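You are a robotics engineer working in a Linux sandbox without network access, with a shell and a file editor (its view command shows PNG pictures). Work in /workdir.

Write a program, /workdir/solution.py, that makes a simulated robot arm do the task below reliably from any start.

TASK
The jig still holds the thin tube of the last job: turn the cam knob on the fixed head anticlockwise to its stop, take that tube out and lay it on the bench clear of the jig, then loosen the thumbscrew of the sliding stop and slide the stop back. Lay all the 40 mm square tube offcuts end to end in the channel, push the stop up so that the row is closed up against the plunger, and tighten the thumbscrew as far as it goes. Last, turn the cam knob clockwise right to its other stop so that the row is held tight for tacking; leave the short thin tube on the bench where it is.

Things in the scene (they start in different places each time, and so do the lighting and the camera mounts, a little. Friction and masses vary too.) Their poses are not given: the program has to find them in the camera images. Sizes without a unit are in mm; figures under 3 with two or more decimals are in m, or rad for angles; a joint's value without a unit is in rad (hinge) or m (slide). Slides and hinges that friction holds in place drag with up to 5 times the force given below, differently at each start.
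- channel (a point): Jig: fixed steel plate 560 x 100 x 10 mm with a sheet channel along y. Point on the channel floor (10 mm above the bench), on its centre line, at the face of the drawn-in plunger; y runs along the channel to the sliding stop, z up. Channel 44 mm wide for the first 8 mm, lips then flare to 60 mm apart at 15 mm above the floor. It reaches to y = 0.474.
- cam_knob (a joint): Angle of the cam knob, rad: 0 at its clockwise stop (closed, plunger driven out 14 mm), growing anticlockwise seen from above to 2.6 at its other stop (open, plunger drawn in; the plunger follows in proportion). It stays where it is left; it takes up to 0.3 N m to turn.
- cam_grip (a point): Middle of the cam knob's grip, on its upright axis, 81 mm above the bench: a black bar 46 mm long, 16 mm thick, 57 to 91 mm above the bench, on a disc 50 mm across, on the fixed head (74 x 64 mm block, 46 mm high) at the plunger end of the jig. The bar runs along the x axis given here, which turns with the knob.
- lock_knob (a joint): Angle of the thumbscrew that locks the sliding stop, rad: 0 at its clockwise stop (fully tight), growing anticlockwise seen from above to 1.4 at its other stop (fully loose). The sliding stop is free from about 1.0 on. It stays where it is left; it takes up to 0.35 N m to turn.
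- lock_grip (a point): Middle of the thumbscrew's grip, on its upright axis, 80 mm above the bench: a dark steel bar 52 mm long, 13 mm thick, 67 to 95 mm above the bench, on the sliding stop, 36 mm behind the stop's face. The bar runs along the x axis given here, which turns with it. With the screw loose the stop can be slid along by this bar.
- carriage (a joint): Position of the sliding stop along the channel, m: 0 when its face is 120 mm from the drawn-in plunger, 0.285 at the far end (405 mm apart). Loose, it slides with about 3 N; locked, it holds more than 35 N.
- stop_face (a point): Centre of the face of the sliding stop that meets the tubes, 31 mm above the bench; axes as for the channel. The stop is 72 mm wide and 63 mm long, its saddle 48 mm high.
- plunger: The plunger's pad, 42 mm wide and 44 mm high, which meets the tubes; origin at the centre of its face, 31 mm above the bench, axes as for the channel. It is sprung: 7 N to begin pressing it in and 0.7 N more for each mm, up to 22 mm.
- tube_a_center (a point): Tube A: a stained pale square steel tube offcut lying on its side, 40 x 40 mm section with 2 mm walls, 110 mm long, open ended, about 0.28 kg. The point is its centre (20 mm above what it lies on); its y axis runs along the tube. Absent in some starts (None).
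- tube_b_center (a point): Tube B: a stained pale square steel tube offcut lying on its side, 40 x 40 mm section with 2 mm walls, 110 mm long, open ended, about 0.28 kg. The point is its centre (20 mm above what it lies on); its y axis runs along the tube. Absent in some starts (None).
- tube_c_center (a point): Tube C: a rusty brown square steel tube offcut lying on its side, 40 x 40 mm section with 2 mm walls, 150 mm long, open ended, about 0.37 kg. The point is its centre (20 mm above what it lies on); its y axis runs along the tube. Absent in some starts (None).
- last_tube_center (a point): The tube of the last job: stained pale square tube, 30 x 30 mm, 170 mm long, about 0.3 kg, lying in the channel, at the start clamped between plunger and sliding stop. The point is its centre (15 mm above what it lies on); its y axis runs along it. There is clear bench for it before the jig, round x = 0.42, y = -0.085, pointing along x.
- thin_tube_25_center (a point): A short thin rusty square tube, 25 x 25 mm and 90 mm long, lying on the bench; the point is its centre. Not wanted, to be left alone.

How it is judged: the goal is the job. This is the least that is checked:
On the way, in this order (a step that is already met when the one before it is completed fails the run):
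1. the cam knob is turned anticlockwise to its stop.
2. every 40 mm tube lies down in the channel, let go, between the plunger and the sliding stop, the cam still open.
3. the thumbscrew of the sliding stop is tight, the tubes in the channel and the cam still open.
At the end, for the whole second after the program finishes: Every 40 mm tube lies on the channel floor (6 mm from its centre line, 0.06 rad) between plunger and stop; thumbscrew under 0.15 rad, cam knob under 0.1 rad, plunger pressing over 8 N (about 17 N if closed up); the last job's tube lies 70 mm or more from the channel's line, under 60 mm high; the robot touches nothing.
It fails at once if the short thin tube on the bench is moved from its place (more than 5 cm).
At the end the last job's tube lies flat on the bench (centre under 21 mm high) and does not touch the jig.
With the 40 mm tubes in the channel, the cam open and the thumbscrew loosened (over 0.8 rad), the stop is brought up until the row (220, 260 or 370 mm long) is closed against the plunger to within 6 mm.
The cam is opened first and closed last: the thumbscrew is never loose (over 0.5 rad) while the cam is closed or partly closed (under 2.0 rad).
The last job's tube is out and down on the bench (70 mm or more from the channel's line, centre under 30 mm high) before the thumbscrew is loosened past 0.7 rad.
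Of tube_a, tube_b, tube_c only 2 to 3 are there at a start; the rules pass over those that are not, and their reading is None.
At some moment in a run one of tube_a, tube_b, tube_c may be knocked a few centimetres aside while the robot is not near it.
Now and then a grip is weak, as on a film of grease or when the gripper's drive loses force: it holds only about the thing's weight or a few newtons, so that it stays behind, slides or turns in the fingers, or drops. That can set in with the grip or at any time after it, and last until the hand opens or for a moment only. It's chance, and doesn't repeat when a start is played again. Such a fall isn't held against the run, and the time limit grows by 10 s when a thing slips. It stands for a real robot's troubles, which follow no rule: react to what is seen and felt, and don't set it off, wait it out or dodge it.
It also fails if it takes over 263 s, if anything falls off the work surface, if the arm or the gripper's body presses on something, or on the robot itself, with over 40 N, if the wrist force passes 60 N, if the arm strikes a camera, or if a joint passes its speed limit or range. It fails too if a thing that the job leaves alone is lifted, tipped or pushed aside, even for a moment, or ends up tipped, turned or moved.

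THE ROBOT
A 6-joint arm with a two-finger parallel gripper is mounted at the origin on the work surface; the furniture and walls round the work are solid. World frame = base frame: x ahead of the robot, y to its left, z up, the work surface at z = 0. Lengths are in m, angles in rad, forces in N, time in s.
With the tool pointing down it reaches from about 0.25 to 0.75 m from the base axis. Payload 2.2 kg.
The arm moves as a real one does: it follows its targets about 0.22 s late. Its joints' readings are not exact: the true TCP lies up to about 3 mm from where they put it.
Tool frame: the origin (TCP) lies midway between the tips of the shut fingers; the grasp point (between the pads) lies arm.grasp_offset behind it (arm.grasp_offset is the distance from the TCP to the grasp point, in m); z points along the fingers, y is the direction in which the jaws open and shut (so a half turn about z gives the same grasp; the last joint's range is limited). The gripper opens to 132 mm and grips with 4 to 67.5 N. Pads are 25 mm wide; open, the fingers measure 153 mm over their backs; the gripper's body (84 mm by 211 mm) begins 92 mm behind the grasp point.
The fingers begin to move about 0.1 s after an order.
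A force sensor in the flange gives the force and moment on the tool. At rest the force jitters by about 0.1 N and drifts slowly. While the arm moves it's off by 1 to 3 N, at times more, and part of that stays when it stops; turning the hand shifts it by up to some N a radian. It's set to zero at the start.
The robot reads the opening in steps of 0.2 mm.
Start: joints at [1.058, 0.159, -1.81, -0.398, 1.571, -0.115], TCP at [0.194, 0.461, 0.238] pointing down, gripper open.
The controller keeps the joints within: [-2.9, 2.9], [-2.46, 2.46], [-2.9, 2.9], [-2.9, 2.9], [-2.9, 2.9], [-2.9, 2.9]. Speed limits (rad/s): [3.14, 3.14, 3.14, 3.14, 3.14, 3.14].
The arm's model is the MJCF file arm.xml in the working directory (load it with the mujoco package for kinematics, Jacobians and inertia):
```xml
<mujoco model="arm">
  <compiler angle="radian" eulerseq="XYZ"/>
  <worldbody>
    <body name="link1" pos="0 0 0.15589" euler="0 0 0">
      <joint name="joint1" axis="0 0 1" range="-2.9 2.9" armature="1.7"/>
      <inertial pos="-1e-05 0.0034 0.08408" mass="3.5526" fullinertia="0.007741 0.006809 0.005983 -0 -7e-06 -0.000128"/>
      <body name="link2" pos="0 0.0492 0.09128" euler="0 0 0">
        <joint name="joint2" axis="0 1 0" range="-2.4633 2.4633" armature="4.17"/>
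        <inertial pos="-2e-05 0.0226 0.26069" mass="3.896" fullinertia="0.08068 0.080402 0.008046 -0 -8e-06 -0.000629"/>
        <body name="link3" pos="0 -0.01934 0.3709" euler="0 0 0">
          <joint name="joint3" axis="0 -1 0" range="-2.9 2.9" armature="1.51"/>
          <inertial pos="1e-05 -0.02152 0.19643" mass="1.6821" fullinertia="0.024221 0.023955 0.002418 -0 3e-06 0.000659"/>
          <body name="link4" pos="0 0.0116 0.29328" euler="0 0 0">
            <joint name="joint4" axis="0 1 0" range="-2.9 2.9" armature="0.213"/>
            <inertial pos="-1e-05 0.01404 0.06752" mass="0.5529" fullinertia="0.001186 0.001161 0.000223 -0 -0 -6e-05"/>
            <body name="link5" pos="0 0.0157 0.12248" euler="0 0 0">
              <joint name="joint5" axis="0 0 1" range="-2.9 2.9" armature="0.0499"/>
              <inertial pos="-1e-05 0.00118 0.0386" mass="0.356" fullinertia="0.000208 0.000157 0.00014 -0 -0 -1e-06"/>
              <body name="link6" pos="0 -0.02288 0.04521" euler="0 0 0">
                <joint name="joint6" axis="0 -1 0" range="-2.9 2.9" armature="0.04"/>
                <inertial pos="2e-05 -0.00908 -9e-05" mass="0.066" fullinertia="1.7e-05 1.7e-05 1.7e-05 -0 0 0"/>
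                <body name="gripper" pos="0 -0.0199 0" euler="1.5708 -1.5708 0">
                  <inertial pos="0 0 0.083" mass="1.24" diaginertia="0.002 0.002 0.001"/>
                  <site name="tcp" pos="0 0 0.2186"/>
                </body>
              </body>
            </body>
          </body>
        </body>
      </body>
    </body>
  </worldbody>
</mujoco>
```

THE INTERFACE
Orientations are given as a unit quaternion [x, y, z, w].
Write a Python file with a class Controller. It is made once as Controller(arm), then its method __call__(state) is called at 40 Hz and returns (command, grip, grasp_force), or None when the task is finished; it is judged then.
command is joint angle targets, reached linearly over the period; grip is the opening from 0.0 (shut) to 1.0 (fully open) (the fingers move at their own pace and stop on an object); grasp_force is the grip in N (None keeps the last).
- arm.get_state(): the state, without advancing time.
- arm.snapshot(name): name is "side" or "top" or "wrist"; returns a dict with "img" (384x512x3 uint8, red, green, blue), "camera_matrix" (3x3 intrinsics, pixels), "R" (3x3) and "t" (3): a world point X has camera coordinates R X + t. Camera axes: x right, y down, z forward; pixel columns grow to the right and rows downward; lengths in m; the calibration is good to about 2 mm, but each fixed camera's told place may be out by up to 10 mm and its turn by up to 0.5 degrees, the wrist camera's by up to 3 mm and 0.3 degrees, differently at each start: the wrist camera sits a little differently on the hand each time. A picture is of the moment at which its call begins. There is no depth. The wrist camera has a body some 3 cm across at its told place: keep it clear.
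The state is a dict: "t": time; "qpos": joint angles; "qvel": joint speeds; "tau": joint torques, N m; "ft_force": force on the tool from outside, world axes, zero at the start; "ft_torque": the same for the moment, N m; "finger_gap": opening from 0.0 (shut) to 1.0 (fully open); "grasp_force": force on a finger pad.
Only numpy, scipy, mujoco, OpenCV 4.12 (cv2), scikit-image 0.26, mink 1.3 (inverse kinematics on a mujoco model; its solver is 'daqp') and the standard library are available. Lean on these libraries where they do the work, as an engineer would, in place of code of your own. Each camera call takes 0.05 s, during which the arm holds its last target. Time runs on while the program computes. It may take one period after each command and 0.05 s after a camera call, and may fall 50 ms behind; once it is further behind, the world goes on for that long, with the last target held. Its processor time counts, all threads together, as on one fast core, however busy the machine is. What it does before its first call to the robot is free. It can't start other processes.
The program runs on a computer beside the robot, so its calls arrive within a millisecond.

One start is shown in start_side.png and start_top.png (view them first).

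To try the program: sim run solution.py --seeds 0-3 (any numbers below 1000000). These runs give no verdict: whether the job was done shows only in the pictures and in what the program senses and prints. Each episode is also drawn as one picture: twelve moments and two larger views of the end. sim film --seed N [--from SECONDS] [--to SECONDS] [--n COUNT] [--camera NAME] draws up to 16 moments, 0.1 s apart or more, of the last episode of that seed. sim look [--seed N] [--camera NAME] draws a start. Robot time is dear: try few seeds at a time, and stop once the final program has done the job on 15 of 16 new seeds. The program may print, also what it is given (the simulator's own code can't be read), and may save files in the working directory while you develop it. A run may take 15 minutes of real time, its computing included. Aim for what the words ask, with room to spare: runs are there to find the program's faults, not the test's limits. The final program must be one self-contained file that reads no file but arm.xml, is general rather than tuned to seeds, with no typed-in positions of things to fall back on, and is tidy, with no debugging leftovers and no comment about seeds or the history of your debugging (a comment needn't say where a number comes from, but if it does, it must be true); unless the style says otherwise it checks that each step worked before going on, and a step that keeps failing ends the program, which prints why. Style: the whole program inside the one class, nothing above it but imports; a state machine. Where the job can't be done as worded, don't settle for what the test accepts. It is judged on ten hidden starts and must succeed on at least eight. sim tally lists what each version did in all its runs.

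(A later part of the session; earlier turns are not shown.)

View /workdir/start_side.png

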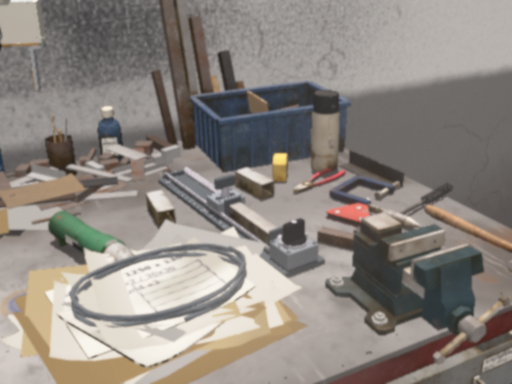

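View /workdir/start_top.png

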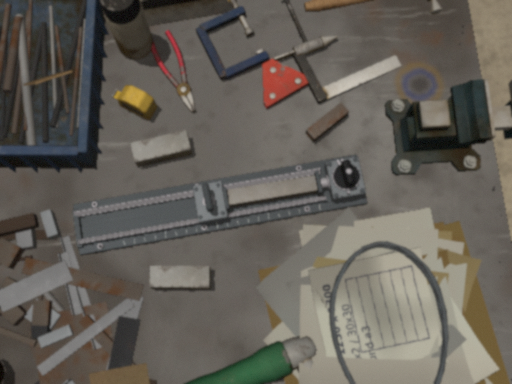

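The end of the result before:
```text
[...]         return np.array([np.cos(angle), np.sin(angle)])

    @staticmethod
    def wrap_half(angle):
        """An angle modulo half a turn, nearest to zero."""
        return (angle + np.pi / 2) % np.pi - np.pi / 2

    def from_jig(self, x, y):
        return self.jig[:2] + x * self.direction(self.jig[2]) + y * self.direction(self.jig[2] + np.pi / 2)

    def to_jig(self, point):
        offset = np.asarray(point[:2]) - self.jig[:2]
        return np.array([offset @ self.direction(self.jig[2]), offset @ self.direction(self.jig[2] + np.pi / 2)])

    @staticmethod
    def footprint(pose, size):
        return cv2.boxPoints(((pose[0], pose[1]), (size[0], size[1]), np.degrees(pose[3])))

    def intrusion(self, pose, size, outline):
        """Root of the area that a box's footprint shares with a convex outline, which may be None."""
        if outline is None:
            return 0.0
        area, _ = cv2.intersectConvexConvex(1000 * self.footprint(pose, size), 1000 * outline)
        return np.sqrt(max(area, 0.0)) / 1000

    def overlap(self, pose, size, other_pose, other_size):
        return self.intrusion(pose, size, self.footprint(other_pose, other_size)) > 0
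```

```bash
cd /workdir && grep -n "def add_offcuts" -A45 solution.py; sim tally | tail -30
```

```text
869:    def add_offcuts(self, views, least):
870-        """Add the offcuts on the bench that are not yet known; returns whether there were any."""
871-        before = len(self.offcuts)
872-        candidates = [tube for size in (self.PALE_OFFCUT, self.RUSTY_OFFCUT)
873-                      for tube in self.search(views, size, self.from_jig(0.0, 0.22), 0.33, [0.0], 4, least=least)
874-                      if (self.tint(views, tube.pose, size) > self.RUSTY_TINT) == (size == self.RUSTY_OFFCUT)]
875-        for tube in sorted(candidates, key=lambda tube: -tube.score):
876-            alike = sum(other.size == tube.size for other in self.offcuts)
877-            known = [self.last_tube, *self.offcuts]
878-            if alike < self.OFFCUTS.count(tube.size) and not self.clashes(tube.pose, tube.size, known):
879-                self.offcuts.append(tube)
880-        return len(self.offcuts) > before
881-
882-    def find_coloured(self, views, strong, weak, excess, z):
883-        """Outline, at a height, of the largest thing with one colour channel well above another; None if absent."""
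884-        cell, corner, shape = 0.004, self.from_jig(0.0, 0.22) - 0.5, (250, 250)
885-        coloured, open_air = np.zeros(shape, bool), np.zeros(shape, bool)
886-        for view in views:
887-            image = cv2.GaussianBlur(view.image, (0, 0), 1.5).astype(np.float32) + 10
888-            ratio = np.log(image[..., strong] / image[..., weak])
889-            tinted = ratio - np.median(ratio) > excess
890-            for plan, mask in ((coloured, tinted), (open_air, ~tinted & (image.mean(2) > 0.6 * np.median(image)))):
891-                plan |= self.rectify(mask * view.clear, self.projection(view), corner, cell, shape, z) > 0.5
892-        solid = cv2.morphologyEx(np.uint8(coloured & ~open_air), cv2.MORPH_OPEN, np.ones((3, 3)))
893-        contours, _ = cv2.findContours(solid, cv2.RETR_EXTERNAL, cv2.CHAIN_APPROX_SIMPLE)
894-        if not contours:
895-            return None
896-        return np.float32(corner + cell * cv2.convexHull(max(contours, key=cv2.contourArea))[:, 0])
897-
898-    def clashes(self, pose, size, tubes):
899-        """Whether a box seen at a pose is really one of the given tubes."""
900-        core = (size[0] * 0.5, size[1] * 0.3)
901-        return any(self.overlap(pose, core, tube.pose, (tube.size[0] * 0.7, tube.size[1] * 0.7))
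902-                   and abs(pose[2] - tube.pose[2]) < 0.018 for tube in tubes)
903-
904-    def inspect(self, tube):
905-        """Look at a tube from two sides and update its pose; look again if it has moved, or is not seen."""
906-        others = [other for other in [self.last_tube, *self.offcuts] if other is not tube]
907-        bases = [0.0, self.FLOOR_Z, self.LIP_Z, 0.04]
908-        near = [(-0.06, -0.06), (-0.01, 0.06)]
909-        centre = tube.pose[:2].copy()
910-        views = yield from self.look_round(tube, near, self.SAFE_Z)
911-        found = self.search(views, tube.size, centre, 0.09, bases, count=3, avoid=others)
912-        if not found:
913-            views += yield from self.look_round(tube, [(-0.08, -0.10), (0.05, 0.10), (-0.08, 0.05)], 0.24)
914-            found = self.search(views, tube.size, centre, 0.2, bases, 3, others, self.MIN_HIDDEN_SCORE)
versions 1-5: 11 runs
version 6, dev/t.py: 2 runs, on seeds 4,8; peak wrist force 38 N, highest fall 0 mm, largest shift of a thing to be left alone 0 mm
version 7, dev/f_a.py: 1 runs, on seeds 5; peak wrist force 20 N, highest fall 53 mm, largest shift of a thing to be left alone 0 mm
version 8, dev/f_b.py: 1 runs, on seeds 13; peak wrist force 49 N, highest fall 27 mm, largest shift of a thing to be left alone 0 mm
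version 9, dev/f_b.py: 1 runs, on seeds 17; peak wrist force 17 N, highest fall 63 mm, largest shift of a thing to be left alone 0 mm
version 10, dev/f_a.py: 1 runs, on seeds 8; peak wrist force 58 N, highest fall 54 mm, largest shift of a thing to be left alone 0 mm
version 11, dev/f_b.py: 1 runs, on seeds 17; peak wrist force 34 N, highest fall 61 mm, largest shift of a thing to be left alone 0 mm
version 12, dev/f_a.py: 1 runs, on seeds 8; peak wrist force 37 N, highest fall 60 mm, largest shift of a thing to be left alone 0 mm
version 13, dev/t.py: 6 runs, on seeds 100-105; peak wrist force 38 N, highest fall 0 mm, largest shift of a thing to be left alone 0 mm
version 14, dev/t.py: 2 runs, on seeds 102,105; peak wrist force 32 N, highest fall 0 mm, largest shift of a thing to be left alone 0 mm
version 15, dev/f_a.py: 1 runs, on seeds 4; peak wrist force 25 N, highest fall 39 mm, largest shift of a thing to be left alone 0 mm
version 16, dev/t.py: 1 runs, on seeds 100; peak wrist force 23 N, highest fall 0 mm, largest shift of a thing to be left alone 0 mm
version 17, dev/f_m.py: 2 runs, on seeds 102,104; peak wrist force 27 N, highest fall 0 mm, largest shift of a thing to be left alone 0 mm
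The program as it stands hasn't run.
```

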